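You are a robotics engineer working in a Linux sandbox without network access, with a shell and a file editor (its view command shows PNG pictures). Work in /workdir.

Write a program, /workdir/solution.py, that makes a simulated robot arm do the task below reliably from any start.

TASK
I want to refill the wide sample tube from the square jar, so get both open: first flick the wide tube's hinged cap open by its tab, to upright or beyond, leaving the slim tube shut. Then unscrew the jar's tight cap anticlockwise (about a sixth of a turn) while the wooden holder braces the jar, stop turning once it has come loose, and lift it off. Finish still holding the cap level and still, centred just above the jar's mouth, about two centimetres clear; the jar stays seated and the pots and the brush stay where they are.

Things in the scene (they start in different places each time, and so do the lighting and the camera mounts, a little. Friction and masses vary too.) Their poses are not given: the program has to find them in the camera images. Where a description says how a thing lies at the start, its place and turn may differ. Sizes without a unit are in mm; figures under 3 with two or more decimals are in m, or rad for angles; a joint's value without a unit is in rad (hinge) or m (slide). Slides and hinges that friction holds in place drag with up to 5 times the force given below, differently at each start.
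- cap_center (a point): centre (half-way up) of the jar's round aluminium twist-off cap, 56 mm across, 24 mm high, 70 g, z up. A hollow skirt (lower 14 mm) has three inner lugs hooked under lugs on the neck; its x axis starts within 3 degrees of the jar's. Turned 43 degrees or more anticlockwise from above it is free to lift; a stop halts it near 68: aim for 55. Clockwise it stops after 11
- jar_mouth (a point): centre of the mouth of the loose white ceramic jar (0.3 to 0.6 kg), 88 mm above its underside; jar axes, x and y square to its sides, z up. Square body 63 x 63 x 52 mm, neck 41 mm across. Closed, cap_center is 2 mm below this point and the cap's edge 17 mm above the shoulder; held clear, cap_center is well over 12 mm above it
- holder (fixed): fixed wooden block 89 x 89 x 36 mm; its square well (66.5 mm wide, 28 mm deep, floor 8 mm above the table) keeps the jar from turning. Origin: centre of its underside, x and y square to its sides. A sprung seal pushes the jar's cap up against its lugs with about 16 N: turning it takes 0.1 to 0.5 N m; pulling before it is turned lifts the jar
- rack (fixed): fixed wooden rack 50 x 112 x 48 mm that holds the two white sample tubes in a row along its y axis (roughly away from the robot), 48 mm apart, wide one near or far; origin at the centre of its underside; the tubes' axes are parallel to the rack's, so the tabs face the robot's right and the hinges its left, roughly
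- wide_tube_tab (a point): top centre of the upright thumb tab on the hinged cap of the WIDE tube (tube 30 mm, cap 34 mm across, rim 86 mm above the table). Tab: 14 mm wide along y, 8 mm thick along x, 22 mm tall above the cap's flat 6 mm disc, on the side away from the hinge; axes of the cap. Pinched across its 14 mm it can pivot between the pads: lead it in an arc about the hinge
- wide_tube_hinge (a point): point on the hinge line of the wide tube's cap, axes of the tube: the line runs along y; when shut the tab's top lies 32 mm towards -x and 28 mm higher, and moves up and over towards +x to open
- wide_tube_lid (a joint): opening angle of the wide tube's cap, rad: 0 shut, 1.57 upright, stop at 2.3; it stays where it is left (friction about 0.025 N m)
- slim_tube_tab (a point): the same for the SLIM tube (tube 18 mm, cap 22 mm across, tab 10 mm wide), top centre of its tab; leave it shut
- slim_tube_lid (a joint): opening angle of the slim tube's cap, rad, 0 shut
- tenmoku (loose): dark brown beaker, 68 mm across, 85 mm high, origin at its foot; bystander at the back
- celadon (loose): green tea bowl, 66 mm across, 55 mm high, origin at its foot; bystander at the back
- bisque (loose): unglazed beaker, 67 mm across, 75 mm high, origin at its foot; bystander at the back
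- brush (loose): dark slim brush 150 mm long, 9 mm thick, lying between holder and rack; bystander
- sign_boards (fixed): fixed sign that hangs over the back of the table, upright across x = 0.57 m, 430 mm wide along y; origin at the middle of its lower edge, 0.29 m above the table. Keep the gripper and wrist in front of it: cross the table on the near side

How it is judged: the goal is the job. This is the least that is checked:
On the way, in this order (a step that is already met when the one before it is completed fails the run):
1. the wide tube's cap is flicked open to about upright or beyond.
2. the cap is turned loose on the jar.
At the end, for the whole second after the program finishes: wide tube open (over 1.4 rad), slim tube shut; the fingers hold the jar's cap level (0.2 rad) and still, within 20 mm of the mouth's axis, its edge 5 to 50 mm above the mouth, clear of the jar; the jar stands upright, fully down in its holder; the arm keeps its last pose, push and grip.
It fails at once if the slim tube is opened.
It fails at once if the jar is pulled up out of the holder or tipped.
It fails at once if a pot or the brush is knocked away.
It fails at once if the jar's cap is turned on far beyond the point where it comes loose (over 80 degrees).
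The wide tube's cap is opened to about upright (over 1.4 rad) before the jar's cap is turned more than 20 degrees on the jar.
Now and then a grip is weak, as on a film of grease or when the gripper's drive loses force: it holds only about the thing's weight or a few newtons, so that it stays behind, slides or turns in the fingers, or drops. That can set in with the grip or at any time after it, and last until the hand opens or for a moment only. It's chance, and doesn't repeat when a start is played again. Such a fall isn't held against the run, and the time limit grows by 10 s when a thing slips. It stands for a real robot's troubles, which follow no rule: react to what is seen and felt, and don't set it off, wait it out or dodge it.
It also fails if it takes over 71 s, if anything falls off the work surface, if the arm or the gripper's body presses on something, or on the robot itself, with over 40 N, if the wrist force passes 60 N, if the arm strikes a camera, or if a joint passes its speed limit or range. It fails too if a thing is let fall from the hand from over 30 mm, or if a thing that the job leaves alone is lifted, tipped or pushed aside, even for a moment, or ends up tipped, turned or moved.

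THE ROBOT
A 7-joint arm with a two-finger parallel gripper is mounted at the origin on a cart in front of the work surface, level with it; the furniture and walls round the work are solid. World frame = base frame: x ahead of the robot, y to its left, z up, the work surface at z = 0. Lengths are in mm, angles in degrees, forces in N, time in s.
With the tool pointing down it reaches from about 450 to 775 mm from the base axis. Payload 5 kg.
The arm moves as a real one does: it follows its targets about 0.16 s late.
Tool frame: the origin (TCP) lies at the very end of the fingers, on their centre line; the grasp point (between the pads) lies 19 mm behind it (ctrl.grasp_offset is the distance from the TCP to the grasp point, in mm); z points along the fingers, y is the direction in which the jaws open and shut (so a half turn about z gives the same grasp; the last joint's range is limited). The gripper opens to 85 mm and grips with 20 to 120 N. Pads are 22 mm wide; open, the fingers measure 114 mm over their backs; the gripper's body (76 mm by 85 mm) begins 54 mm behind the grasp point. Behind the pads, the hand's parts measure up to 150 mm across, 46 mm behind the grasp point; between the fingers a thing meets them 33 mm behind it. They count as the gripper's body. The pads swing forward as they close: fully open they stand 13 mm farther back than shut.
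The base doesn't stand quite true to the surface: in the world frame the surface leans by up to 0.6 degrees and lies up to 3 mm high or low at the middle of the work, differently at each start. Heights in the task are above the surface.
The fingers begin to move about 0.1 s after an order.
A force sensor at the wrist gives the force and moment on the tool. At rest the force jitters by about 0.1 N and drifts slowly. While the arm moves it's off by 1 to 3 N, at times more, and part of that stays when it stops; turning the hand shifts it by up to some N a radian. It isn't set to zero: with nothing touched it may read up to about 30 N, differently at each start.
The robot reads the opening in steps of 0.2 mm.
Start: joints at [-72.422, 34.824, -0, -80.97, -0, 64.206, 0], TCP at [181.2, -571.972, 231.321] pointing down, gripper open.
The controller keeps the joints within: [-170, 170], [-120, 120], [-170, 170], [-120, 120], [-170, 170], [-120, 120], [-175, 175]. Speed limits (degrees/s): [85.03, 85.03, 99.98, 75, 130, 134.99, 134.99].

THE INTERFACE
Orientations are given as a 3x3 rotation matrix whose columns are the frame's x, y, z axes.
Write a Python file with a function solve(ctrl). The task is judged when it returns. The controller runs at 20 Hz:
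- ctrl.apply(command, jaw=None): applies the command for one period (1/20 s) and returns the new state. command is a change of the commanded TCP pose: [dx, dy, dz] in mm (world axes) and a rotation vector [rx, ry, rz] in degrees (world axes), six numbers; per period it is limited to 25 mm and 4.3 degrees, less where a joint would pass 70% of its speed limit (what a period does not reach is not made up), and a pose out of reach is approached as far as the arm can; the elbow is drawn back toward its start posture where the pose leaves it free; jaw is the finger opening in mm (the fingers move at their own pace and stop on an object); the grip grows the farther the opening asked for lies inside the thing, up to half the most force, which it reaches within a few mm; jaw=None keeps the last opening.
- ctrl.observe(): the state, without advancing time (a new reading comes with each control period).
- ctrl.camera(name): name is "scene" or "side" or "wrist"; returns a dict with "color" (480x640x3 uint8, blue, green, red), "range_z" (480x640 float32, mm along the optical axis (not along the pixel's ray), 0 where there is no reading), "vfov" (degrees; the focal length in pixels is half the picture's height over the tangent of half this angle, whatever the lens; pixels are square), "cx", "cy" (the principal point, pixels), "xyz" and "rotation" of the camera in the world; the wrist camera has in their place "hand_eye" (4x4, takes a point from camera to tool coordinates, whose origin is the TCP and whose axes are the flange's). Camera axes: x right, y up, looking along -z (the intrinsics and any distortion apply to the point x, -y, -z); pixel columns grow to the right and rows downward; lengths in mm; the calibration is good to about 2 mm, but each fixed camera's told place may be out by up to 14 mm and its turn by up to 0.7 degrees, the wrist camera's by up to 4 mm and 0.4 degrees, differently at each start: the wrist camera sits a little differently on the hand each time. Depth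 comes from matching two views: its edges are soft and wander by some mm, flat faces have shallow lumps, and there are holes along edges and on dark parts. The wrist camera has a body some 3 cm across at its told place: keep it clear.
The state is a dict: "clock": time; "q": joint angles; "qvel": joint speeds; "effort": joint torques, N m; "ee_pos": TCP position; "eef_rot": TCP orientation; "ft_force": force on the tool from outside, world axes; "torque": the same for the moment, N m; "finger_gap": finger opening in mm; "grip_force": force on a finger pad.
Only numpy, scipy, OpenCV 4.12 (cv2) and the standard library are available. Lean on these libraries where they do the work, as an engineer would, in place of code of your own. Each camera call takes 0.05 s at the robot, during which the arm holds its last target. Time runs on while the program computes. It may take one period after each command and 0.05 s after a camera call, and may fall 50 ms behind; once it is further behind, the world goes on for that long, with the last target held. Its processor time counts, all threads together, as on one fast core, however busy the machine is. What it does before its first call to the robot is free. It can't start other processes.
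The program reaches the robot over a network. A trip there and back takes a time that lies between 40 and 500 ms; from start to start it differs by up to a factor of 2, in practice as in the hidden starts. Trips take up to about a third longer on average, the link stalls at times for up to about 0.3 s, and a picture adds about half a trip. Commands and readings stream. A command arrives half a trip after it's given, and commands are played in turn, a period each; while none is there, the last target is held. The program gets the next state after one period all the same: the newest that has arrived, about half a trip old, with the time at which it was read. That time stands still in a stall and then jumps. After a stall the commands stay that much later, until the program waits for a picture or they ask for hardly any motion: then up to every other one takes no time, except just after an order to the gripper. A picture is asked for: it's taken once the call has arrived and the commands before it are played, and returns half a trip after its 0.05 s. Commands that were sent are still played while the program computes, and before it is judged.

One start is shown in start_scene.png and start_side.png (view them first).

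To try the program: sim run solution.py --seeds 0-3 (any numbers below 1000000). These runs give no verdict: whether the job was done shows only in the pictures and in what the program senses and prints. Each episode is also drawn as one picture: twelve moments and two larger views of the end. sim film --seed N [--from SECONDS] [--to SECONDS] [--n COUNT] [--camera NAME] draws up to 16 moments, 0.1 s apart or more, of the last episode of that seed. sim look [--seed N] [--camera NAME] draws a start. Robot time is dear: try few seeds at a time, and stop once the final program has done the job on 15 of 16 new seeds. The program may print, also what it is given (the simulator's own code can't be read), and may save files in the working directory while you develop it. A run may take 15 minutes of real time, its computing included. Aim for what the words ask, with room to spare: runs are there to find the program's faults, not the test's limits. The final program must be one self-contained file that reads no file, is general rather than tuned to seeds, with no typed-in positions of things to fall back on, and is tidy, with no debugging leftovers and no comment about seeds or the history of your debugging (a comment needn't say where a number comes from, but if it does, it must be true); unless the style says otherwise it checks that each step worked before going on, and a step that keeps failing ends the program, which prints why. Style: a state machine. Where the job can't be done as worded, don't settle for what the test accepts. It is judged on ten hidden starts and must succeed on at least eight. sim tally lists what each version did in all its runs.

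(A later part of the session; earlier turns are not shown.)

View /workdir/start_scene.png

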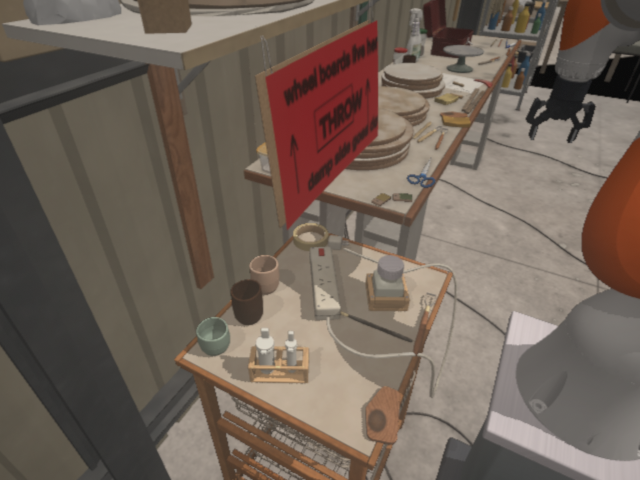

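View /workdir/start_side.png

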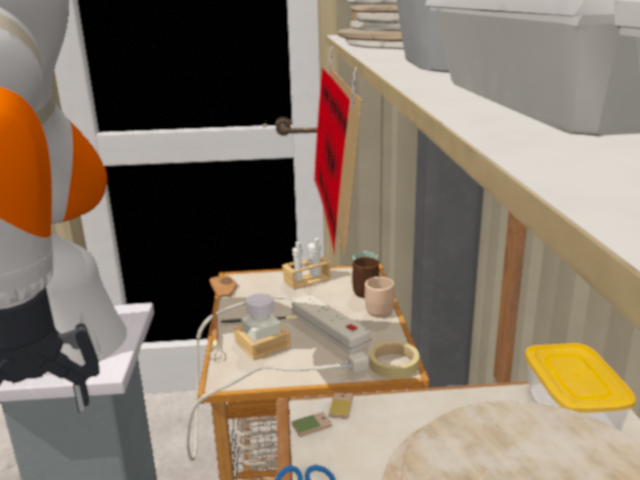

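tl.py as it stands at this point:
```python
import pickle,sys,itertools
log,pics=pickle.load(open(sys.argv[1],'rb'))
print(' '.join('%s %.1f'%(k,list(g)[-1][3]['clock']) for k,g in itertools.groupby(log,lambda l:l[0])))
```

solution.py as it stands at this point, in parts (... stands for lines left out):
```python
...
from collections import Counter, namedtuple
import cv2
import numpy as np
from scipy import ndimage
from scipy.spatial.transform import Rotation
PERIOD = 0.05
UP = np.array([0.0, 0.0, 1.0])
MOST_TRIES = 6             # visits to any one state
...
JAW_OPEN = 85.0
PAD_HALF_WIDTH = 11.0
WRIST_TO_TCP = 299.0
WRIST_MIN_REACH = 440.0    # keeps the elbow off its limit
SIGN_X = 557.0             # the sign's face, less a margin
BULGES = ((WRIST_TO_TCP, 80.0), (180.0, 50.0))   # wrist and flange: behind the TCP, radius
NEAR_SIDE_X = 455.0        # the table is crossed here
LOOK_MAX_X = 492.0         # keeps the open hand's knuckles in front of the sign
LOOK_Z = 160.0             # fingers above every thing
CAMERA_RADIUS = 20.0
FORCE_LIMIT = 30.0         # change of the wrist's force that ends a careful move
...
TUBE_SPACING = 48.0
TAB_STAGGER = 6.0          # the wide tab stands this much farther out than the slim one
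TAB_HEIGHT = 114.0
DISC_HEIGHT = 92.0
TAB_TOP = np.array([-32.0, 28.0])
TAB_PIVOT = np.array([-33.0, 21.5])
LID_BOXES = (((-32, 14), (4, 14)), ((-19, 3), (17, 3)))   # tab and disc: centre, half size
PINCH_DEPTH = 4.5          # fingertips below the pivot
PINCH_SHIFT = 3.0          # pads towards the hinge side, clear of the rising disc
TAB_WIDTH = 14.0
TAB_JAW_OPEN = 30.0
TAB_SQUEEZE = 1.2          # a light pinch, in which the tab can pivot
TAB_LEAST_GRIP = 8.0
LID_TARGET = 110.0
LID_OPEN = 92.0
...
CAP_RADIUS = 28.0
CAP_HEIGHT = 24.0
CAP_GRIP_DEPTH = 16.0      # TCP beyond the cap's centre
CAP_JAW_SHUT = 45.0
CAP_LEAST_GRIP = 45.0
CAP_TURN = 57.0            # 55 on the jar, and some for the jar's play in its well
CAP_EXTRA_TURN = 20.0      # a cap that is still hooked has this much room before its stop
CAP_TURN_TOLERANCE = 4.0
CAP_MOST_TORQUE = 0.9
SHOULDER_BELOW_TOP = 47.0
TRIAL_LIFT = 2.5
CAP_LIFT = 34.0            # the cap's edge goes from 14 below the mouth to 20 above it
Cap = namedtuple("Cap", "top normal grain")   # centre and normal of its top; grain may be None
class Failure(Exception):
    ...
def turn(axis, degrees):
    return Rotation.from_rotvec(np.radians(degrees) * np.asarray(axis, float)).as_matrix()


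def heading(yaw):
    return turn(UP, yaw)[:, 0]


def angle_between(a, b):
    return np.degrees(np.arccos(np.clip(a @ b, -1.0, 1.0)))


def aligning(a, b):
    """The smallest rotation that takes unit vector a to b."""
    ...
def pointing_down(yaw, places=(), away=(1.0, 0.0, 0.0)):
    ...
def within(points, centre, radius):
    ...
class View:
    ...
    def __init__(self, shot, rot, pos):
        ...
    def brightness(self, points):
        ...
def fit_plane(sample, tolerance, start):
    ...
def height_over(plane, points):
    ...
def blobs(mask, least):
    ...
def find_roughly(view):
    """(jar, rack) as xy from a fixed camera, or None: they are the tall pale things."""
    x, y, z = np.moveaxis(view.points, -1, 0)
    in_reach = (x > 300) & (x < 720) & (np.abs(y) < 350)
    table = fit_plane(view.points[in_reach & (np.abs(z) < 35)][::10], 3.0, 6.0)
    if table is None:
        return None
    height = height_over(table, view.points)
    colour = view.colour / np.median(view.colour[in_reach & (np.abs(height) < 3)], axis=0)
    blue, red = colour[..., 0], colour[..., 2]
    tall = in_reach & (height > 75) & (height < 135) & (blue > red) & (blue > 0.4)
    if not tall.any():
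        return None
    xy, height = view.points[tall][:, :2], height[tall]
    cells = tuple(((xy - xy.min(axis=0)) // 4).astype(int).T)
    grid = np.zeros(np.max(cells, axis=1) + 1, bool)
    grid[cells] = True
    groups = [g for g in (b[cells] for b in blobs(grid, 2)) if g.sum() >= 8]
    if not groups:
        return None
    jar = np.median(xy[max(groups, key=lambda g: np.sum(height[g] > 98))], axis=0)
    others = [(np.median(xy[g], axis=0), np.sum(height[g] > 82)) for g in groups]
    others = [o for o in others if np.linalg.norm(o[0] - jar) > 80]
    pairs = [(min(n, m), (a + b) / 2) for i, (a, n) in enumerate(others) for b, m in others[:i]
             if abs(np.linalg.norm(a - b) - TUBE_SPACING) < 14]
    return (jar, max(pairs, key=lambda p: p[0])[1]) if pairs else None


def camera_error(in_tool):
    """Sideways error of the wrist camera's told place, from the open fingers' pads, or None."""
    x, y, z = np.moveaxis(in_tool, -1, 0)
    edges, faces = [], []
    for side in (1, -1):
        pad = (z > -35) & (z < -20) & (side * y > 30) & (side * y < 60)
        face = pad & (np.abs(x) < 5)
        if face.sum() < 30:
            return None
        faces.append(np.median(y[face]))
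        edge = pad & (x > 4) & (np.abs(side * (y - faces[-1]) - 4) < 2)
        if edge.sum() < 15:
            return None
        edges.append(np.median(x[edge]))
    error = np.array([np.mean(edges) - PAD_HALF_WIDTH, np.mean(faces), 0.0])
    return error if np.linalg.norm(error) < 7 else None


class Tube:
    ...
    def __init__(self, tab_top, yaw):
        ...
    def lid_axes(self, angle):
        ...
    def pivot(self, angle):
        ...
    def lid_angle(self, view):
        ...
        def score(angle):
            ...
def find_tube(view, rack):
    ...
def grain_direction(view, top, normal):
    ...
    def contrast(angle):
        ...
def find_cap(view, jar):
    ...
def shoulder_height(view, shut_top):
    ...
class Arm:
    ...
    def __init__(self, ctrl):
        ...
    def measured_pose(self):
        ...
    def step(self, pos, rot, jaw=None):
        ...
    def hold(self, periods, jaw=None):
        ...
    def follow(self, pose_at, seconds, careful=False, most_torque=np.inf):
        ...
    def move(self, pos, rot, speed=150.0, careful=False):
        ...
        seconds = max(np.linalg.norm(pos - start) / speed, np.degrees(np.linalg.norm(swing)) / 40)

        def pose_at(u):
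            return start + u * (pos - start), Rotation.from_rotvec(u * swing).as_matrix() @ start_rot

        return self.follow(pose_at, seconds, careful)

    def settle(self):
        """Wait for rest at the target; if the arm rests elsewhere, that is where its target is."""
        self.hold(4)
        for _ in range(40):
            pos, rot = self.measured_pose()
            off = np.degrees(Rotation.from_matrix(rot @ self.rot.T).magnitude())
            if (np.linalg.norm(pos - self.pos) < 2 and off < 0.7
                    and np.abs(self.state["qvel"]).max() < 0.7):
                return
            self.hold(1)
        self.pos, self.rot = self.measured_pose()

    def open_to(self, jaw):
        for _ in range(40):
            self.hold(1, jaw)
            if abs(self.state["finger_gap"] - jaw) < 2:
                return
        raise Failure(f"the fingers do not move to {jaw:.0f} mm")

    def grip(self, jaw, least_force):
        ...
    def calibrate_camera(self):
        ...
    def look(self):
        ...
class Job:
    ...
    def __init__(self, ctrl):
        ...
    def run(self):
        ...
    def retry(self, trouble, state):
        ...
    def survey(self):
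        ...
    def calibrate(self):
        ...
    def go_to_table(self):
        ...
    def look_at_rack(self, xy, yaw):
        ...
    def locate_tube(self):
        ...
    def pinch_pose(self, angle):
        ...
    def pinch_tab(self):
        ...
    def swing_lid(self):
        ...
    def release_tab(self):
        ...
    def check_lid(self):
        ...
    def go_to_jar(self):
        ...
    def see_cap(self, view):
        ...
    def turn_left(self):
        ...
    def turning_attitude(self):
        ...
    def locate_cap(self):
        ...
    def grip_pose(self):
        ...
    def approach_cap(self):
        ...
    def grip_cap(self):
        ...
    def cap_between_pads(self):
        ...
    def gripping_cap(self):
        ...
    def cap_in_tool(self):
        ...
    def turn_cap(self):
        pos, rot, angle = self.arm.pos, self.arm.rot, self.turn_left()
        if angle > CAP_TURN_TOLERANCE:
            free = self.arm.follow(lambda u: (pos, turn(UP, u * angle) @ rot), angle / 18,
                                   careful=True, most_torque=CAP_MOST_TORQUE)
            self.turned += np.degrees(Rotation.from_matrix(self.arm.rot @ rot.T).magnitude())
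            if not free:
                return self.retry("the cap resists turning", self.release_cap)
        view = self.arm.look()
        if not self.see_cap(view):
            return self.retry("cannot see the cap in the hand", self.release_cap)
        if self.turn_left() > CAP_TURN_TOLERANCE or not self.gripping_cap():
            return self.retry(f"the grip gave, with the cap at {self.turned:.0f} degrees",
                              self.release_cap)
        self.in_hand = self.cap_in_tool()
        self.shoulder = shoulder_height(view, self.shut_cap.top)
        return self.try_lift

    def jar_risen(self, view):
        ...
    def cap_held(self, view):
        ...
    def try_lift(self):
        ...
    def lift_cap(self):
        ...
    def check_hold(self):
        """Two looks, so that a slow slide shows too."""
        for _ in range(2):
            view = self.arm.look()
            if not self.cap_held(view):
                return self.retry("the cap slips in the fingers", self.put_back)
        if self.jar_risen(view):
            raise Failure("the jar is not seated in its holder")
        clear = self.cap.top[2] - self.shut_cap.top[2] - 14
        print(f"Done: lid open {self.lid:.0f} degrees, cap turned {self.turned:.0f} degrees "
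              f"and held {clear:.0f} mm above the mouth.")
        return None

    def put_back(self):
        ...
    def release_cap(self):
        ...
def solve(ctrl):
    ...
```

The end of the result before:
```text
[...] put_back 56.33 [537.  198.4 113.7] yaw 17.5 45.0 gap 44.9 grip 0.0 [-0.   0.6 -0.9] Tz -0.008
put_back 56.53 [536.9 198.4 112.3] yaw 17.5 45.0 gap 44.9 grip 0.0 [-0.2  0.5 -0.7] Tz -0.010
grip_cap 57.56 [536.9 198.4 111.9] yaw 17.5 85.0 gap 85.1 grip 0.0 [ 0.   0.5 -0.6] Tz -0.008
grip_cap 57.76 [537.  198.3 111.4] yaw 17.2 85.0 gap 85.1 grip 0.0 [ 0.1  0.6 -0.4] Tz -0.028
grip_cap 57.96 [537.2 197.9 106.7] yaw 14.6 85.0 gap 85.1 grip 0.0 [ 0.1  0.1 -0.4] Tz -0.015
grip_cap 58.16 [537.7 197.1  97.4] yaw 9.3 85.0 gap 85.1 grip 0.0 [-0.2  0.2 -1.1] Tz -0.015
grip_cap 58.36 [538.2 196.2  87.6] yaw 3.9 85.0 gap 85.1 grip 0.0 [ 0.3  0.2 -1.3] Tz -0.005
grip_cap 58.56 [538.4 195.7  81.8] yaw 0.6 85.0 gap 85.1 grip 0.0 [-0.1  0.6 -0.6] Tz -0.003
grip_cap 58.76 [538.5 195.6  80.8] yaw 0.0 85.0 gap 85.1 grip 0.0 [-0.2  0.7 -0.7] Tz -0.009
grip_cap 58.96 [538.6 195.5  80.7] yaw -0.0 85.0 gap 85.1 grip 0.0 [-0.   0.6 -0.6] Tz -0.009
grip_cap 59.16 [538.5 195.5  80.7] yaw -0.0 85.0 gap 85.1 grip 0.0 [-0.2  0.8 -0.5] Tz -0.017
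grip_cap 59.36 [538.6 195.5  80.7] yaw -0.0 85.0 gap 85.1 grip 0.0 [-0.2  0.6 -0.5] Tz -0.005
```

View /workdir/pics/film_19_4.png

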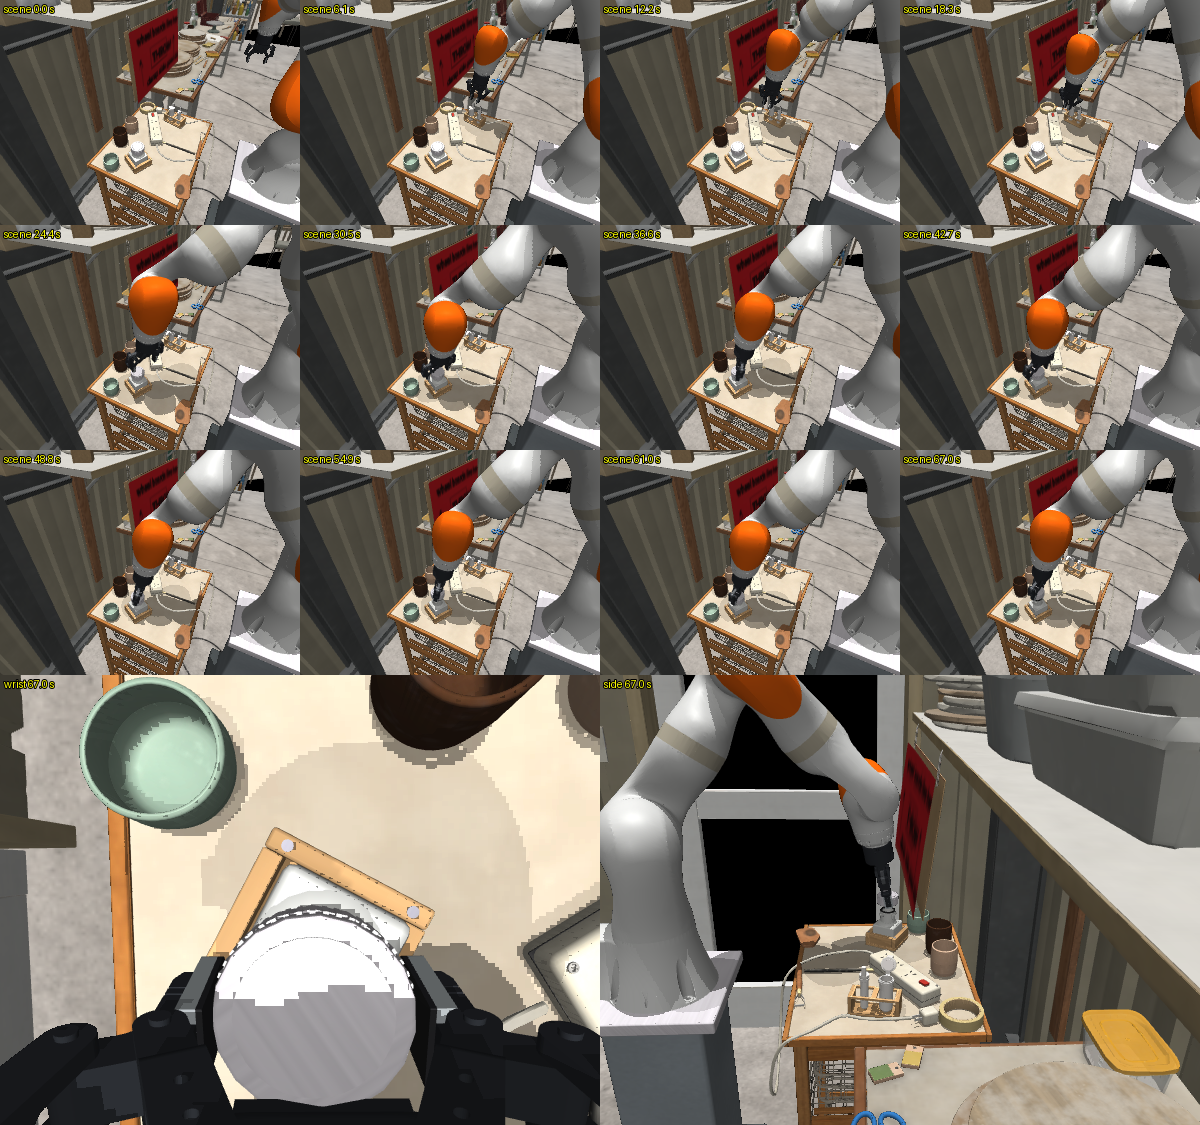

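```bash
cd /workdir; python3 - <<'E'
s=open('solution.py').read()
def rep(a,b):
    global s
    assert s.count(a)==1,a
    s=s.replace(a,b)
def between(a,b,new):
    global s
    i=s.index(a);j=s.index(b,i);s=s[:i]+new+s[j:]
between('    def settle','    def open_to','''    def is_near(self, pos, rot, distance, angle):
        now_pos, now_rot = self.measured_pose()
        return np.linalg.norm(now_pos - pos) < distance and angle_of(now_rot @ rot.T) < angle

    def settle(self):
        """Wait for rest at the target; if the tool rests elsewhere, that is where its target is."""
        self.hold(3)
        for _ in range(40):
            clock, before = self.state["clock"], self.measured_pose()
            self.hold(1)
            if (self.state["clock"] > clock and self.is_near(*before, 0.08, 0.05)
                    and self.is_near(self.pos, self.rot, 2.0, 0.7)):
                return
        self.pos, self.rot = self.measured_pose()

''')
rep('''def angle_between(''','''def angle_of(rot):
    return np.degrees(Rotation.from_matrix(rot).magnitude())


def angle_between(''')
between('        pos, rot, angle = self.arm.pos','            if not free','''        rot, angle = self.arm.rot, self.turn_left()
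        centre = self.arm.pos - CAP_GRIP_DEPTH * rot[:, 2]

        def pose_at(u):
            now = turn(UP, u * angle) @ rot
            return centre + CAP_GRIP_DEPTH * now[:, 2], now

        if angle > CAP_TURN_TOLERANCE:
            free = self.arm.follow(pose_at, angle / 18, careful=True, most_torque=CAP_MOST_TORQUE)
            self.turned += angle_of(self.arm.rot @ rot.T)
''')
open('solution.py','w').write(s)
E
sed -i "s/^        n='d\/r%d/        print('pinch',[round(l[3]['grip_force']) for l in c.log if l[0]=='swing_lid'][::12])\n&/" spy.py
cat solution.py spy.py > dev.py; sim run dev.py --seeds 4,9,10,11 || sim run dev.py --seeds 9-11; python3 tl.py d/r489_-122.pkl
```

```bash
cd /workdir; sed -n '1,70p;345,640p' solution.py
```

```text
seed 4: ran (29.17 s, 0.66 s of it while the program computed)
  peaks (forces smoothed over 0.04 s; joint_speed as a share of its limit): {'wrist_N': 13.84, 'joint_speed': 0.41}
  printed:
    Done: lid open 100 degrees, cap turned 58 degrees and held 20 mm above the mouth.
    jar [534.1 199.2] rack [ 489.5 -122.6] hinge [ 518.8 -114.6   87.2] yaw -11.1 lean 9.4 err [0.8 0.7 0. ]
    {'swing_lid': 9, 'release_tab': 8, 'grip_cap': 15, 'turn_cap': 14, 'try_lift': 14}
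    pinch [26, 25, 24, 21, 17, 18]
    d/r489_-122.pkl
seed 9: ran (30.92 s, 0.57 s of it while the program computed)
  peaks (forces smoothed over 0.04 s; joint_speed as a share of its limit): {'wrist_N': 15.43, 'joint_speed': 0.48}
  printed:
    Done: lid open 96 degrees, cap turned 57 degrees and held 20 mm above the mouth.
    jar [ 460.3 -109.2] rack [484.5 209.8] hinge [515.2 225.   86.9] yaw 4.9 lean 7.9 err [0.  2.1 0. ]
    {'pinch_tab': 6, 'swing_lid': 8, 'release_tab': 8, 'grip_cap': 15, 'turn_cap': 16, 'try_lift': 15}
    pinch [17, 16, 15, 14, 15, 16]
    d/r484_209.pkl
seed 10: ran (28.56 s, 0.63 s of it while the program computed)
  peaks (forces smoothed over 0.04 s; joint_speed as a share of its limit): {'wrist_N': 14.66, 'joint_speed': 0.41}
  printed:
    Done: lid open 102 degrees, cap turned 57 degrees and held 20 mm above the mouth.
    jar [462.9 158.2] rack [ 438.1 -127.8] hinge [ 461.3 -115.5   85.9] yaw 5.6 lean 0.0 err [-2.3 -2.   0. ]
    {'swing_lid': 12, 'release_tab': 12, 'grip_cap': 15, 'turn_cap': 14, 'try_lift': 14}
    pinch [21, 20, 20, 21, 22, 22]
    d/r438_-127.pkl
seed 11: ran (30.38 s, 0.62 s of it while the program computed)
  peaks (forces smoothed over 0.04 s; joint_speed as a share of its limit): {'wrist_N': 15.01, 'joint_speed': 0.41}
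  printed:
    Done: lid open 100 degrees, cap turned 58 degrees and held 20 mm above the mouth.
    jar [457.2 197.1] rack [460.5 -81.2] hinge [493.3 -73.3  82.1] yaw -21.0 lean 5.7 err [-3.3  1.6  0. ]
    {'pinch_tab': 6, 'swing_lid': 9, 'release_tab': 8, 'grip_cap': 17, 'turn_cap': 15, 'try_lift': 15}
    pinch [19, 19, 18, 17, 16, 17]
    d/r460_-81.pkl
seed 4 drawn, picture: /workdir/pics/film_24_4.png
seed 9 drawn, picture: /workdir/pics/film_24_9.png
seed 10 drawn, picture: /workdir/pics/film_24_10.png
seed 11 drawn, picture: /workdir/pics/film_24_11.png
4 run
calibrate 0.2 go_to_table 3.0 locate_tube 3.9 pinch_tab 7.6 swing_lid 11.0 release_tab 11.8 check_lid 13.2 go_to_jar 13.9 locate_cap 16.5 approach_cap 18.1 grip_cap 20.2 turn_cap 23.9 try_lift 24.9 lift_cap 26.9 check_hold 27.5
```

```text
"""Open the wide sample tube, then unscrew the jar's cap and hold it above the jar.

A state machine: each state of Job does one step, checks it and returns the next state.
Lengths are in mm, angles in degrees, forces in N, moments in N m.
"""
from collections import Counter, namedtuple

import cv2
import numpy as np
from scipy import ndimage
from scipy.spatial.transform import Rotation

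PERIOD = 0.05
UP = np.array([0.0, 0.0, 1.0])
MOST_TRIES = 6             # visits to any one state

# Hand and arm
JAW_OPEN = 85.0
PAD_HALF_WIDTH = 11.0
WRIST_TO_TCP = 299.0
WRIST_MIN_REACH = 440.0    # keeps the elbow off its limit
SIGN_X = 557.0             # the sign's face, less a margin
BULGES = ((WRIST_TO_TCP, 80.0), (180.0, 50.0))   # wrist and flange: behind the TCP, radius
NEAR_SIDE_X = 455.0        # the table is crossed here
LOOK_MAX_X = 492.0         # keeps the open hand's knuckles in front of the sign
LOOK_Z = 160.0             # fingers above every thing
CAMERA_RADIUS = 20.0
FORCE_LIMIT = 30.0         # change of the wrist's force that ends a careful move

# Tubes; (x, z) pairs are in the lid's frame, from the hinge
TUBE_SPACING = 48.0
TAB_STAGGER = 6.0          # the wide tab stands this much farther out than the slim one
TAB_HEIGHT = 114.0
DISC_HEIGHT = 92.0
TAB_TOP = np.array([-32.0, 28.0])
TAB_PIVOT = np.array([-33.0, 21.5])
LID_BOXES = (((-32, 14), (4, 14)), ((-19, 3), (17, 3)))   # tab and disc: centre, half size
PINCH_DEPTH = 4.5          # fingertips below the pivot
PINCH_SHIFT = 3.0          # pads towards the hinge side, clear of the rising disc
TAB_WIDTH = 14.0
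TAB_JAW_OPEN = 30.0
TAB_SQUEEZE = 1.2          # a light pinch, in which the tab can pivot
TAB_LEAST_GRIP = 8.0
LID_TARGET = 110.0
LID_OPEN = 92.0

# Jar
CAP_RADIUS = 28.0
CAP_HEIGHT = 24.0
CAP_GRIP_DEPTH = 16.0      # TCP beyond the cap's centre
CAP_JAW_SHUT = 45.0
CAP_LEAST_GRIP = 45.0
CAP_TURN = 57.0            # 55 on the jar, and some for the jar's play in its well
CAP_EXTRA_TURN = 20.0      # a cap that is still hooked has this much room before its stop
CAP_TURN_TOLERANCE = 4.0
CAP_MOST_TORQUE = 0.9
SHOULDER_BELOW_TOP = 47.0
TRIAL_LIFT = 2.5
CAP_LIFT = 34.0            # the cap's edge goes from 14 below the mouth to 20 above it

Cap = namedtuple("Cap", "top normal grain")   # centre and normal of its top; grain may be None


class Failure(Exception):
    """The job cannot go on."""


# ---------------------------------------------------------------- geometry

def turn(axis, degrees):
    def is_near(self, pos, rot, distance, angle):
        now_pos, now_rot = self.measured_pose()
        return np.linalg.norm(now_pos - pos) < distance and angle_of(now_rot @ rot.T) < angle

    def settle(self):
        """Wait for rest at the target; if the tool rests elsewhere, that is where its target is."""
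        self.hold(3)
        for _ in range(40):
            clock, before = self.state["clock"], self.measured_pose()
            self.hold(1)
            if (self.state["clock"] > clock and self.is_near(*before, 0.08, 0.05)
                    and self.is_near(self.pos, self.rot, 2.0, 0.7)):
                return
        self.pos, self.rot = self.measured_pose()

    def open_to(self, jaw):
        for _ in range(40):
            self.hold(1, jaw)
            if abs(self.state["finger_gap"] - jaw) < 2:
                return
        raise Failure(f"the fingers do not move to {jaw:.0f} mm")

    def grip(self, jaw, least_force):
        """Close the fingers; True once they press with `least_force`."""
        for _ in range(36):
            self.hold(1, jaw)
            if self.state["grip_force"] > least_force:
                self.hold(4)
                return True
        return False

    def calibrate_camera(self):
        shot = self.ctrl.camera("wrist")
        self.camera_place = shot["hand_eye"][:3, 3]
        error = camera_error(View(shot, shot["hand_eye"][:3, :3], self.camera_place).points)
        if error is not None:
            self.camera_error = error
        return error is not None

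    def look(self):
        """A wrist view taken at rest, without the fingers."""
        self.settle()
        shot = self.ctrl.camera("wrist")
        self.state = self.ctrl.observe()
        pos, rot = self.measured_pose()
        eye = shot["hand_eye"]
        view = View(shot, rot @ eye[:3, :3], pos + rot @ (eye[:3, 3] - self.camera_error))
        x, y, z = np.moveaxis((view.points - pos) @ rot, -1, 0)
        fingers = (z < 4) & (np.abs(x) < 22) & (np.abs(y) > self.state["finger_gap"] / 2 - 2)
        view.points[fingers] = np.nan
        return view


# ---------------------------------------------------------------- the job

class Job:
    """The states, and what they have found out so far."""

    def __init__(self, ctrl):
        self.ctrl = ctrl
        self.arm = Arm(ctrl)
        self.visits = Counter()
        self.trouble = None
        self.jar = self.rack = None    # rough xy
        self.tube = None
        self.lid = 0.0
        self.shut_cap = None           # the cap as first seen
        self.cap = None                # the cap as last seen
        self.turned = 0.0
        self.grain_zero = None         # the grain's direction at turned = 0
        self.came_loose = False
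        self.in_hand = None            # the cap in the tool's frame, as gripped
        self.shoulder = None

    def run(self):
        state = self.survey
        while state is not None:
            self.visits[state.__name__] += 1
            if self.visits[state.__name__] > MOST_TRIES:
                raise Failure(f"{MOST_TRIES} tries were not enough: {self.trouble}")
            state = state()

    def retry(self, trouble, state):
        self.trouble = trouble
        print(f"{self.arm.state['clock']:.1f} s: {trouble}")
        return state

    # The tube

    def survey(self):
        for name in ("scene", "side"):
            shot = self.ctrl.camera(name)
            found = find_roughly(View(shot, shot["rotation"], shot["xyz"]))
            if found is not None:
                self.jar, self.rack = found
                return self.calibrate
        return self.retry("the fixed cameras do not show the jar and both tubes", self.survey)

    def calibrate(self):
        self.arm.open_to(JAW_OPEN)
        if not self.arm.calibrate_camera():
            return self.retry("the wrist camera does not show the pads", self.calibrate)
        return self.go_to_table

    def go_to_table(self):
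        self.arm.move(np.array([NEAR_SIDE_X, -200.0, LOOK_Z + 15]), pointing_down(-90), speed=220)
        self.arm.move(np.array([NEAR_SIDE_X, self.rack[1], LOOK_Z]), pointing_down(-90))
        return self.locate_tube

    def look_at_rack(self, xy, yaw):
        above = np.array([min(xy[0], LOOK_MAX_X), xy[1], LOOK_Z])
        self.arm.move(above, pointing_down(yaw - 90, [above]), 100)
        self.arm.open_to(JAW_OPEN)
        return self.arm.look()

    def locate_tube(self):
        shift = [0.0, 8.0 * (self.visits["locate_tube"] - 1)]
        self.tube = find_tube(self.look_at_rack(self.rack + shift, 0.0), self.rack)
        if self.tube is None:
            return self.retry("cannot tell the two tubes apart", self.locate_tube)
        return self.pinch_tab

    def pinch_pose(self, angle):
        """The hand's pose with the tab between its pads; it keeps one attitude along the arc."""
        tube = self.tube
        rot = pointing_down(tube.yaw - 90, [tube.pivot(0.0), tube.pivot(LID_TARGET)], tube.away)
        return tube.pivot(angle) + PINCH_DEPTH * rot[:, 2] + PINCH_SHIFT * tube.over, rot

    def pinch_tab(self):
        pos, rot = self.pinch_pose(self.lid)
        self.arm.open_to(TAB_JAW_OPEN)
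        self.arm.move(pos - 28 * rot[:, 2], rot, 70)
        self.arm.settle()
        if not self.arm.move(pos, rot, 30, careful=True):
            return self.retry("the fingers met something on the way to the tab", self.release_tab)
        self.arm.settle()
        slant = abs(rot[:, 2] @ self.tube.away)      # leaning pads meet the tab across its corners
        jaw = TAB_WIDTH - TAB_SQUEEZE + slant * PINCH_DEPTH
        if not self.arm.grip(jaw, TAB_LEAST_GRIP) or self.arm.state["finger_gap"] > jaw + 5:
            return self.retry("no firm pinch on the tab", self.release_tab)
        return self.swing_lid

    def swing_lid(self):
        rest = LID_TARGET - self.lid
        if not self.arm.follow(lambda u: self.pinch_pose(self.lid + u * rest), rest / 35, careful=True):
            return self.retry("the lid resists", self.release_tab)
        self.arm.settle()
        return self.release_tab

    def release_tab(self):
        self.arm.open_to(TAB_JAW_OPEN)
        self.arm.move(self.arm.pos - 30 * self.arm.rot[:, 2], self.arm.rot, 60)
        return self.check_lid

    def check_lid(self):
        angle = self.tube.lid_angle(self.look_at_rack(self.tube.hinge, self.tube.yaw))
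        if angle is None:
            return self.retry("cannot see the wide tube's lid", self.check_lid)
        self.lid = angle
        if angle < LID_OPEN:
            return self.retry(f"the lid is open by only {angle:.0f} degrees", self.pinch_tab)
        return self.go_to_jar

    # The jar

    def go_to_jar(self):
        self.arm.move(np.array([NEAR_SIDE_X, self.arm.pos[1], LOOK_Z]), pointing_down(-80))
        return self.locate_cap

    def see_cap(self, view):
        """Update the cap's pose, and its turn if its grain shows; False if it is not found."""
        self.cap = find_cap(view, self.jar)
        if self.cap is not None and self.cap.grain is not None:
            if self.grain_zero is None:
                self.grain_zero = self.cap.grain - self.turned
            self.turned = (self.cap.grain - self.grain_zero + 60) % 180 - 60
        return self.cap is not None

    def turn_left(self):
        return 0.0 if self.came_loose else max(0.0, CAP_TURN - self.turned)

    def turning_attitude(self):
        """The hand starts half the turn short of straight ahead, so its lean serves throughout."""
        yaw = -self.turn_left() / 2
        return pointing_down(yaw, [self.jar], heading(yaw))

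    def locate_cap(self):
        rot = self.turning_attitude()
        most_x = SIGN_X - CAMERA_RADIUS - (rot @ self.arm.camera_place)[0]
        self.arm.move(np.array([min(self.jar[0], most_x), self.jar[1], LOOK_Z]), rot)
        if not self.see_cap(self.arm.look()):
            return self.retry("cannot see the cap on the jar", self.locate_cap)
        self.shut_cap, self.jar = self.cap, self.cap.top[:2]
        return self.approach_cap

    def grip_pose(self):
        axis = self.cap.normal if angle_between(self.cap.normal, UP) > 2 else UP
        rot = aligning(UP, axis) @ self.turning_attitude()
        return self.cap.top - CAP_HEIGHT / 2 * axis + CAP_GRIP_DEPTH * rot[:, 2], rot

    def approach_cap(self):
        """Down first and then over the cap, so that the camera passes under the sign."""
        pos, rot = self.grip_pose()
        above = pos + 30 * UP
        self.arm.move(np.r_[self.arm.pos[:2], above[2]], rot, 70)
        self.arm.move(above, rot, 70)
        return self.grip_cap

    def grip_cap(self):
        pos, rot = self.grip_pose()
        if not self.arm.move(pos, rot, 35, careful=True):
            self.arm.move(self.arm.pos + 15 * UP, self.arm.rot, 35)
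            return self.retry("the fingers met something on the way to the cap", self.release_cap)
        self.arm.settle()
        gripped = self.arm.grip(CAP_JAW_SHUT, CAP_LEAST_GRIP)
        if not (gripped and self.see_cap(self.arm.look()) and self.gripping_cap()):
            return self.retry("no firm grip on the cap", self.release_cap)
        return self.turn_cap

    def cap_between_pads(self):
        return abs(self.arm.state["finger_gap"] - 2 * CAP_RADIUS) < 5

    def gripping_cap(self):
        return self.cap_between_pads() and self.arm.state["grip_force"] > CAP_LEAST_GRIP

    def cap_in_tool(self):
        pos, rot = self.arm.measured_pose()
        return Cap((self.cap.top - pos) @ rot, self.cap.normal @ rot, None)

    def turn_cap(self):
        rot, angle = self.arm.rot, self.turn_left()
        centre = self.arm.pos - CAP_GRIP_DEPTH * rot[:, 2]

        def pose_at(u):
            now = turn(UP, u * angle) @ rot
            return centre + CAP_GRIP_DEPTH * now[:, 2], now

        if angle > CAP_TURN_TOLERANCE:
            free = self.arm.follow(pose_at, angle / 18, careful=True, most_torque=CAP_MOST_TORQUE)
            self.turned += angle_of(self.arm.rot @ rot.T)
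            if not free:
                return self.retry("the cap resists turning", self.release_cap)
        view = self.arm.look()
        if not self.see_cap(view):
            return self.retry("cannot see the cap in the hand", self.release_cap)
        if self.turn_left() > CAP_TURN_TOLERANCE or not self.gripping_cap():
            return self.retry(f"the grip gave, with the cap at {self.turned:.0f} degrees",
                              self.release_cap)
        self.in_hand = self.cap_in_tool()
        self.shoulder = shoulder_height(view, self.shut_cap.top)
        return self.try_lift

    def jar_risen(self, view):
        now = shoulder_height(view, self.shut_cap.top)
        return None not in (now, self.shoulder) and now > self.shoulder + 0.9

    def cap_held(self, view):
        """Is the cap gripped firmly, and still where it was in the hand?"""
        if not self.see_cap(view) or not self.gripping_cap():
            return False
        now = self.cap_in_tool()
        shift = now.top - self.in_hand.top
        return (abs(shift[2]) < 1.3 and np.linalg.norm(shift) < 4
                and angle_between(now.normal, self.in_hand.normal) < 3)

    def try_lift(self):
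        """Lift a little, to see that the cap comes and the jar stays."""
        seated = self.arm.pos
        self.arm.move(seated + TRIAL_LIFT * UP, self.arm.rot, 8)
        view = self.arm.look()
        if self.jar_risen(view):
            self.arm.move(seated, self.arm.rot, 8)
            self.arm.settle()
            self.came_loose, self.grain_zero = False, None
            self.turned = CAP_TURN - CAP_EXTRA_TURN
            return self.retry("the cap is still hooked to the jar", self.release_cap)
        if not self.cap_held(view):
            return self.retry("the cap slips in the fingers", self.put_back)
        self.came_loose = True
        return self.lift_cap

    def lift_cap(self):
        goal = self.shut_cap.top + CAP_LIFT * UP
        self.arm.move(self.arm.pos + (goal[2] - self.cap.top[2]) * UP, self.arm.rot, 25)
        level = aligning(self.arm.rot @ self.in_hand.normal, UP) @ self.arm.rot
        self.arm.move(goal - level @ self.in_hand.top, level, 25)
        return self.check_hold

    def check_hold(self):
        """Two looks, so that a slow slide shows too."""
        for _ in range(2):
            view = self.arm.look()
            if not self.cap_held(view):
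                return self.retry("the cap slips in the fingers", self.put_back)
        if self.jar_risen(view):
            raise Failure("the jar is not seated in its holder")
```

```bash
cd /workdir; python3 - <<'E'
s=open('solution.py').read()
i=s.index('    others = [(np.median(xy[g]');j=s.index('def camera_error')
s=s[:i]+'''    others = [g for g in groups if np.linalg.norm(np.median(xy[g], axis=0) - jar) > 90]
    if not others:
        return None
    tube = np.median(xy[max(others, key=lambda g: np.sum(height[g] > 82))], axis=0)
    both = xy[within(xy, tube, TUBE_SPACING + 17)]
    return jar, np.percentile(both, [10, 90], axis=0).mean(axis=0)


'''+s[j:]
s=s.replace('do not show the jar and both tubes','do not show the jar and the tubes')
s=s.replace('''CAP_LIFT = 34.0            # the cap's edge goes from 14 below the mouth to 20 above it
''','''SKIRT_DEPTH = 14.0         # the shut cap's edge below the jar's mouth
CAP_LIFT = SKIRT_DEPTH + 20.0
''').replace('self.shut_cap.top[2] - 14','self.shut_cap.top[2] - SKIRT_DEPTH')
open('solution.py','w').write(s)
E
python3 - <<'E'
from solution import *
import pickle,glob
np.set_printoptions(precision=0,suppress=True)
for f in sorted(glob.glob('d/r*')):
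    c=pickle.load(open(f,'rb'))[1][0][2];print(f,find_roughly(View(c,c['rotation'],c['xyz'])))
for f in sorted(glob.glob('d/g*')):
    d=pickle.load(open(f,'rb'));print([find_roughly(View(d[n],d[n]['rotation'],d[n]['xyz'])) for n in('scene','side')])
E
```

```text
d/r438_-127.pkl (array([457., 175.]), array([ 442., -132.]))
d/r447_-94.pkl (array([444., 172.]), array([444., -92.]))
d/r458_-54.pkl (array([507., 238.]), array([461., -56.]))
d/r460_-81.pkl (array([447., 204.]), array([466., -93.]))
d/r463_166.pkl (array([403., -55.]), array([459., 168.]))
d/r484_209.pkl (array([449., -88.]), array([489., 209.]))
d/r489_-122.pkl (array([524., 211.]), array([ 493., -135.]))
d/r518_217.pkl (array([465., -76.]), array([515., 214.]))
d/r550_169.pkl (array([449., -81.]), array([549., 167.]))
[(array([422., 261.]), array([479., -98.])), (array([438., 231.]), array([ 494., -105.]))]
[(array([465., -76.]), array([515., 214.])), (array([ 475., -106.]), array([496., 207.]))]
[(array([ 448., -129.]), array([503., 156.])), (array([ 448., -175.]), array([497., 148.]))]
[(array([412., 168.]), array([469., -81.])), (array([416., 152.]), array([478., -73.]))]
```

```bash
cd /workdir; sim run solution.py --seeds 100-107 | grep -v drawn; sim run solution.py --seeds 108-115
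```

```text
seed 100: ran (29.38 s, 0.58 s of it while the program computed)
  peaks (forces smoothed over 0.04 s; joint_speed as a share of its limit): {'wrist_N': 14.69, 'joint_speed': 0.41}
  printed:
    Done: lid open 98 degrees, cap turned 58 degrees and held 20 mm above the mouth.
seed 101: ran (33.27 s, 0.74 s of it while the program computed)
  peaks (forces smoothed over 0.04 s; joint_speed as a share of its limit): {'wrist_N': 14.67, 'joint_speed': 0.49}
  printed:
    21.9 s: no firm grip on the cap
    Done: lid open 100 degrees, cap turned 57 degrees and held 20 mm above the mouth.
seed 102: ran (30.13 s, 0.54 s of it while the program computed)
  peaks (forces smoothed over 0.04 s; joint_speed as a share of its limit): {'wrist_N': 15.04, 'joint_speed': 0.41}
  printed:
    Done: lid open 100 degrees, cap turned 57 degrees and held 20 mm above the mouth.
seed 103: ran (30.73 s, 0.56 s of it while the program computed)
  peaks (forces smoothed over 0.04 s; joint_speed as a share of its limit): {'wrist_N': 16.8, 'joint_speed': 0.54}
  printed:
    Done: lid open 100 degrees, cap turned 57 degrees and held 20 mm above the mouth.
seed 104: ran (28.83 s, 0.56 s of it while the program computed)
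  peaks (forces smoothed over 0.04 s; joint_speed as a share of its limit): {'wrist_N': 15.96, 'joint_speed': 0.41}
  printed:
    Done: lid open 100 degrees, cap turned 53 degrees and held 20 mm above the mouth.
seed 105: ran (28.72 s, 0.64 s of it while the program computed)
  peaks (forces smoothed over 0.04 s; joint_speed as a share of its limit): {'wrist_N': 15.05, 'joint_speed': 0.41}
  printed:
    Done: lid open 100 degrees, cap turned 57 degrees and held 20 mm above the mouth.
seed 106: ran (33.16 s, 0.54 s of it while the program computed)
  peaks (forces smoothed over 0.04 s; joint_speed as a share of its limit): {'wrist_N': 16.55, 'joint_speed': 0.45}
  printed:
    Done: lid open 98 degrees, cap turned 58 degrees and held 20 mm above the mouth.
seed 107: ran (29.94 s, 0.62 s of it while the program computed)
  peaks (forces smoothed over 0.04 s; joint_speed as a share of its limit): {'wrist_N': 14.52, 'joint_speed': 0.41}
  printed:
    Done: lid open 100 degrees, cap turned 57 degrees and held 20 mm above the mouth.
8 run
seed 108: ran (28.85 s, 0.57 s of it while the program computed)
  peaks (forces smoothed over 0.04 s; joint_speed as a share of its limit): {'wrist_N': 15.13, 'joint_speed': 0.41}
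  printed:
    Done: lid open 102 degrees, cap turned 57 degrees and held 20 mm above the mouth.
seed 109: ran (33.01 s, 0.73 s of it while the program computed)
  peaks (forces smoothed over 0.04 s; joint_speed as a share of its limit): {'wrist_N': 16.11, 'joint_speed': 0.55}
  printed:
    21.6 s: no firm grip on the cap
    Done: lid open 104 degrees, cap turned 57 degrees and held 20 mm above the mouth.
seed 110: ran (32.21 s, 0.53 s of it while the program computed)
  peaks (forces smoothed over 0.04 s; joint_speed as a share of its limit): {'wrist_N': 17.26, 'joint_speed': 0.49}
  printed:
    Done: lid open 98 degrees, cap turned 57 degrees and held 20 mm above the mouth.
seed 111: ran (29.63 s, 0.62 s of it while the program computed)
  peaks (forces smoothed over 0.04 s; joint_speed as a share of its limit): {'wrist_N': 15.22, 'joint_speed': 0.41}
  printed:
    Done: lid open 102 degrees, cap turned 57 degrees and held 20 mm above the mouth.
seed 112: ran (30.12 s, 0.58 s of it while the program computed)
  peaks (forces smoothed over 0.04 s; joint_speed as a share of its limit): {'wrist_N': 15.84, 'joint_speed': 0.41}
  printed:
    Done: lid open 100 degrees, cap turned 57 degrees and held 20 mm above the mouth.
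seed 113: ran (29.2 s, 0.56 s of it while the program computed)
  peaks (forces smoothed over 0.04 s; joint_speed as a share of its limit): {'wrist_N': 15.17, 'joint_speed': 0.41}
  printed:
    Done: lid open 98 degrees, cap turned 57 degrees and held 20 mm above the mouth.
seed 114: ran (33.9 s, 0.72 s of it while the program computed)
  peaks (forces smoothed over 0.04 s; joint_speed as a share of its limit): {'wrist_N': 14.76, 'joint_speed': 0.49}
  printed:
    22.4 s: no firm grip on the cap
    Done: lid open 106 degrees, cap turned 57 degrees and held 20 mm above the mouth.
seed 115: ran (31.53 s, 0.51 s of it while the program computed)
  peaks (forces smoothed over 0.04 s; joint_speed as a share of its limit): {'wrist_N': 19.92, 'joint_speed': 0.51}
  printed:
    Done: lid open 98 degrees, cap turned 57 degrees and held 20 mm above the mouth.
seed 108 drawn, picture: /workdir/pics/film_40_108.png
seed 109 drawn, picture: /workdir/pics/film_40_109.png
seed 110 drawn, picture: /workdir/pics/film_40_110.png
seed 111 drawn, picture: /workdir/pics/film_40_111.png
seed 112 drawn, picture: /workdir/pics/film_40_112.png
seed 113 drawn, picture: /workdir/pics/film_40_113.png
seed 114 drawn, picture: /workdir/pics/film_40_114.png
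seed 115 drawn, picture: /workdir/pics/film_40_115.png
8 run
```

```bash
cd /workdir; python3 - <<'E'
import cv2,glob,numpy as np
T=[]
for s in range(100,116):
    im=cv2.imread(glob.glob('pics/film_*_%d.png'%s)[0]);b=im[675:]
    t=np.hstack([cv2.resize(b[:,:600],(400,300)),cv2.resize(b[170:395,770:1070],(400,300),interpolation=cv2.INTER_CUBIC)])
    T.append(cv2.putText(t,str(s),(340,25),0,.8,(0,0,255),2))
for k in (0,1): cv2.imwrite('m%d.png'%k,np.vstack([np.hstack(T[8*k+i:8*k+i+2]) for i in range(0,8,2)]))
E
sim tally; grep -n -i "seed\|pickle\|open(" solution.py; python3 -m pyflakes solution.py 2>&1|head -3
```

View /workdir/m0.png

View /workdir/m1.png

```text
version 1, grab.py: 4 runs, on seeds 0-3; peak wrist force 0 N, highest fall 0 mm, largest shift of a thing to be left alone 0 mm
version 2, g2.py: 3 runs, on seeds 0-2; peak wrist force 44 N, highest fall 0 mm, largest shift of a thing to be left alone 0 mm
version 3, e1.py: 2 runs, on seeds 1-2; peak wrist force 23 N, highest fall 0 mm, largest shift of a thing to be left alone 0 mm
version 4, dev.py: 6 runs, on seeds 3-8; peak wrist force 16 N, highest fall 0 mm, largest shift of a thing to be left alone 0 mm
version 5, f1.py: 1 runs, on seeds 5; peak wrist force 20 N, highest fall 0 mm, largest shift of a thing to be left alone 0 mm
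version 6, f2r.py: 1 runs, on seeds 4; peak wrist force 14 N, highest fall 0 mm, largest shift of a thing to be left alone 0 mm
version 7, f1.py: 1 runs, on seeds 5; peak wrist force 27 N, highest fall 0 mm, largest shift of a thing to be left alone 0 mm
version 8, f2r.py: 1 runs, on seeds 4; peak wrist force 20 N, highest fall 15 mm, largest shift of a thing to be left alone 0 mm
version 9, f3.py: 1 runs, on seeds 7; peak wrist force 16 N, highest fall 0 mm, largest shift of a thing to be left alone 0 mm
version 10, dev.py: 4 runs, on seeds 4,9-11; peak wrist force 15 N, highest fall 0 mm, largest shift of a thing to be left alone 0 mm
version 11, solution.py as it stands: 16 runs, on seeds 100-115; peak wrist force 20 N, highest fall 0 mm, largest shift of a thing to be left alone 0 mm
```

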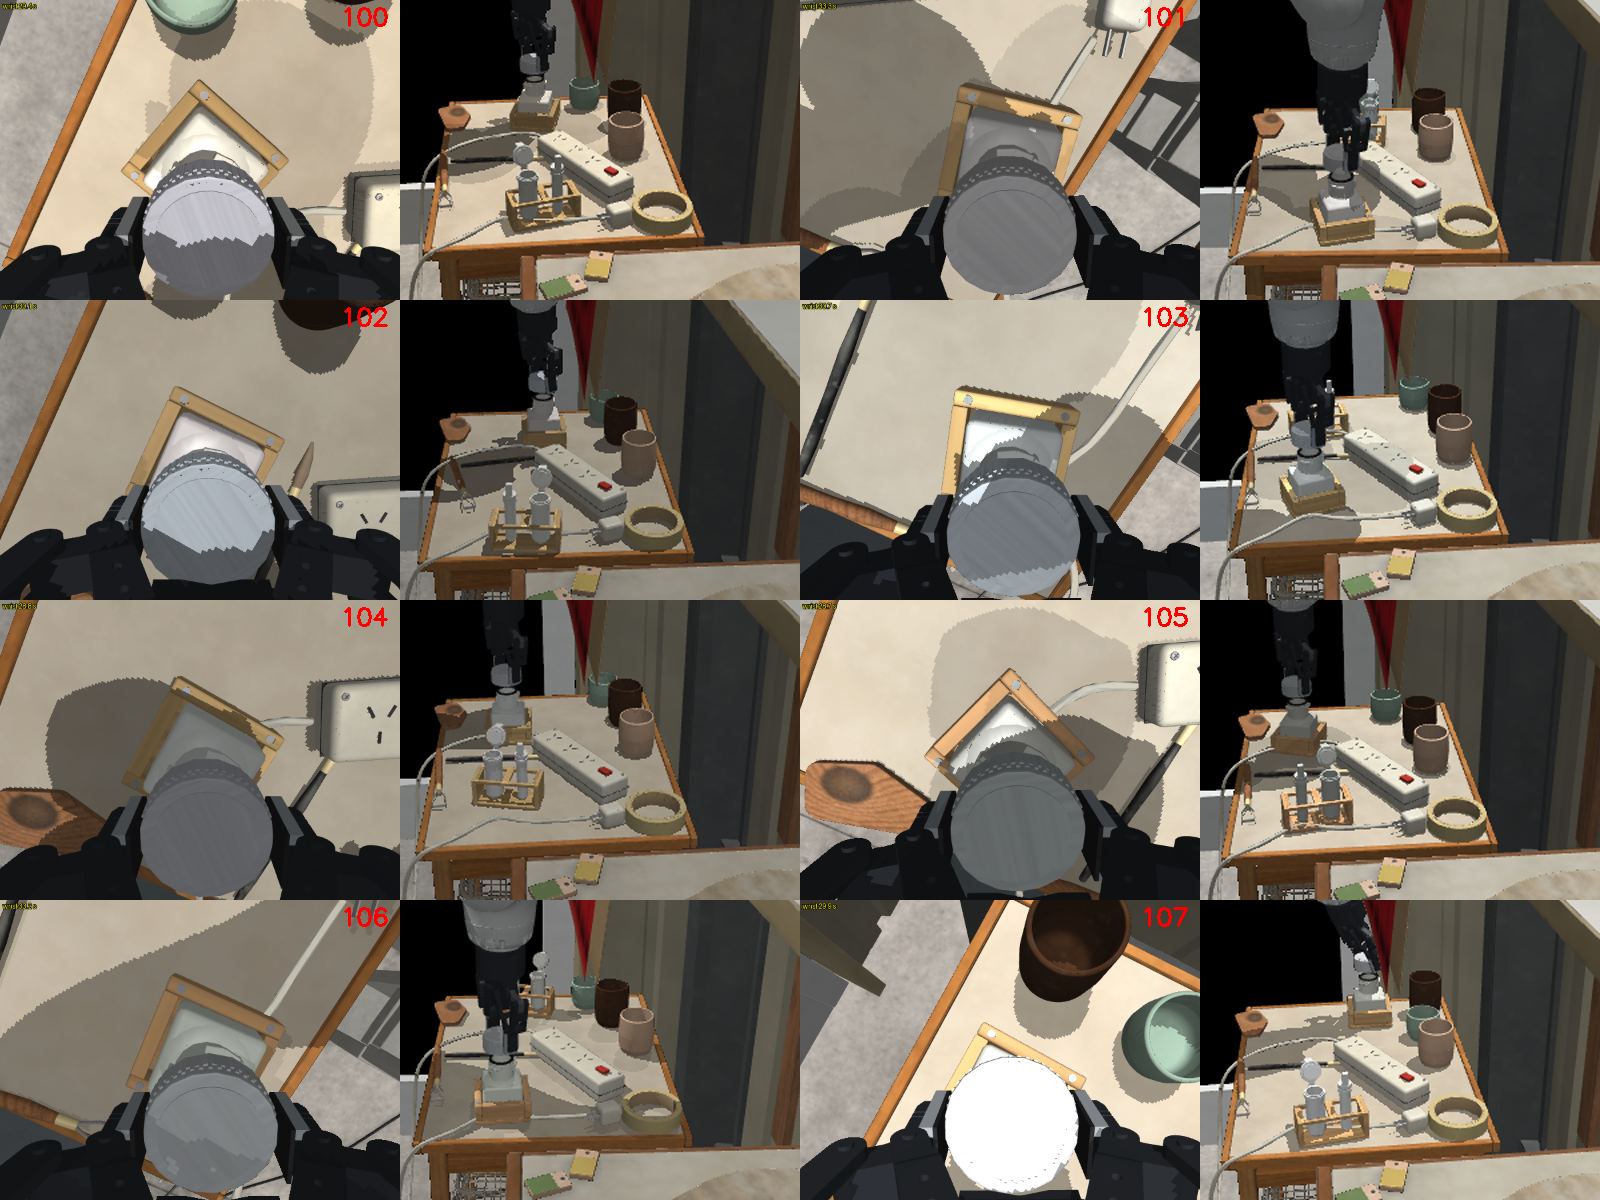

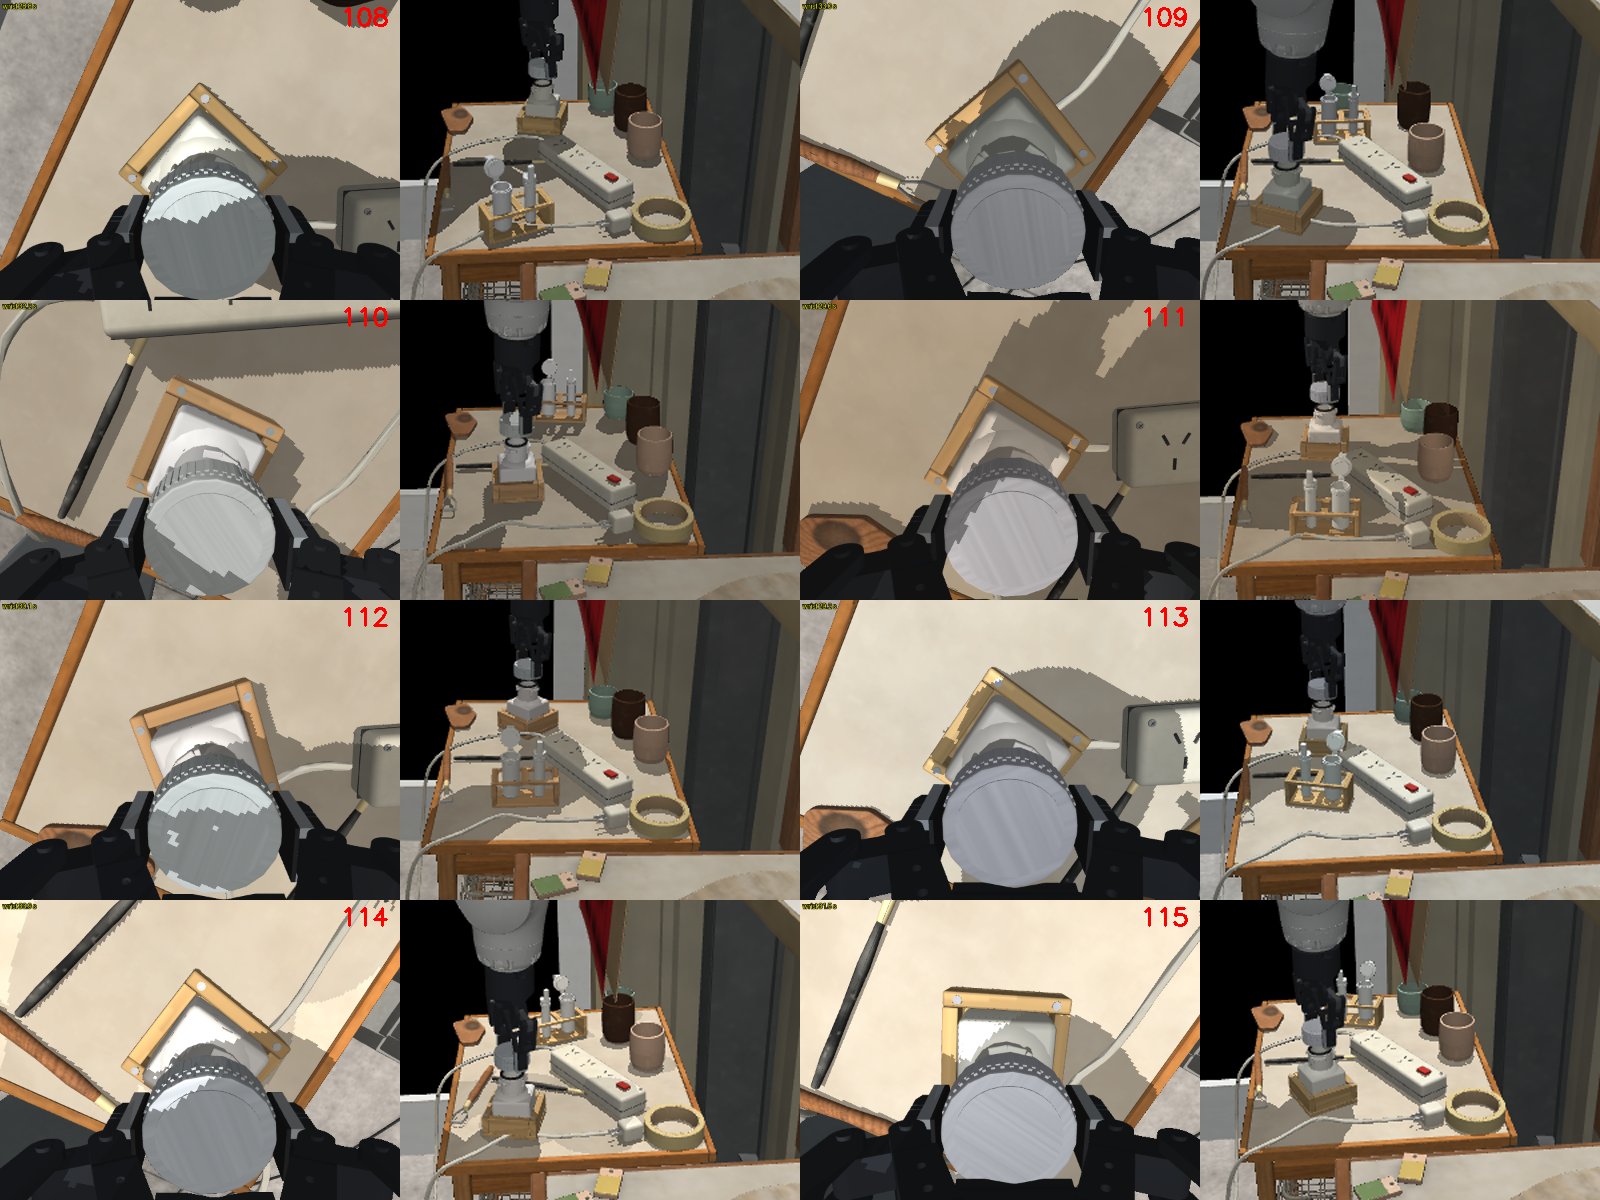

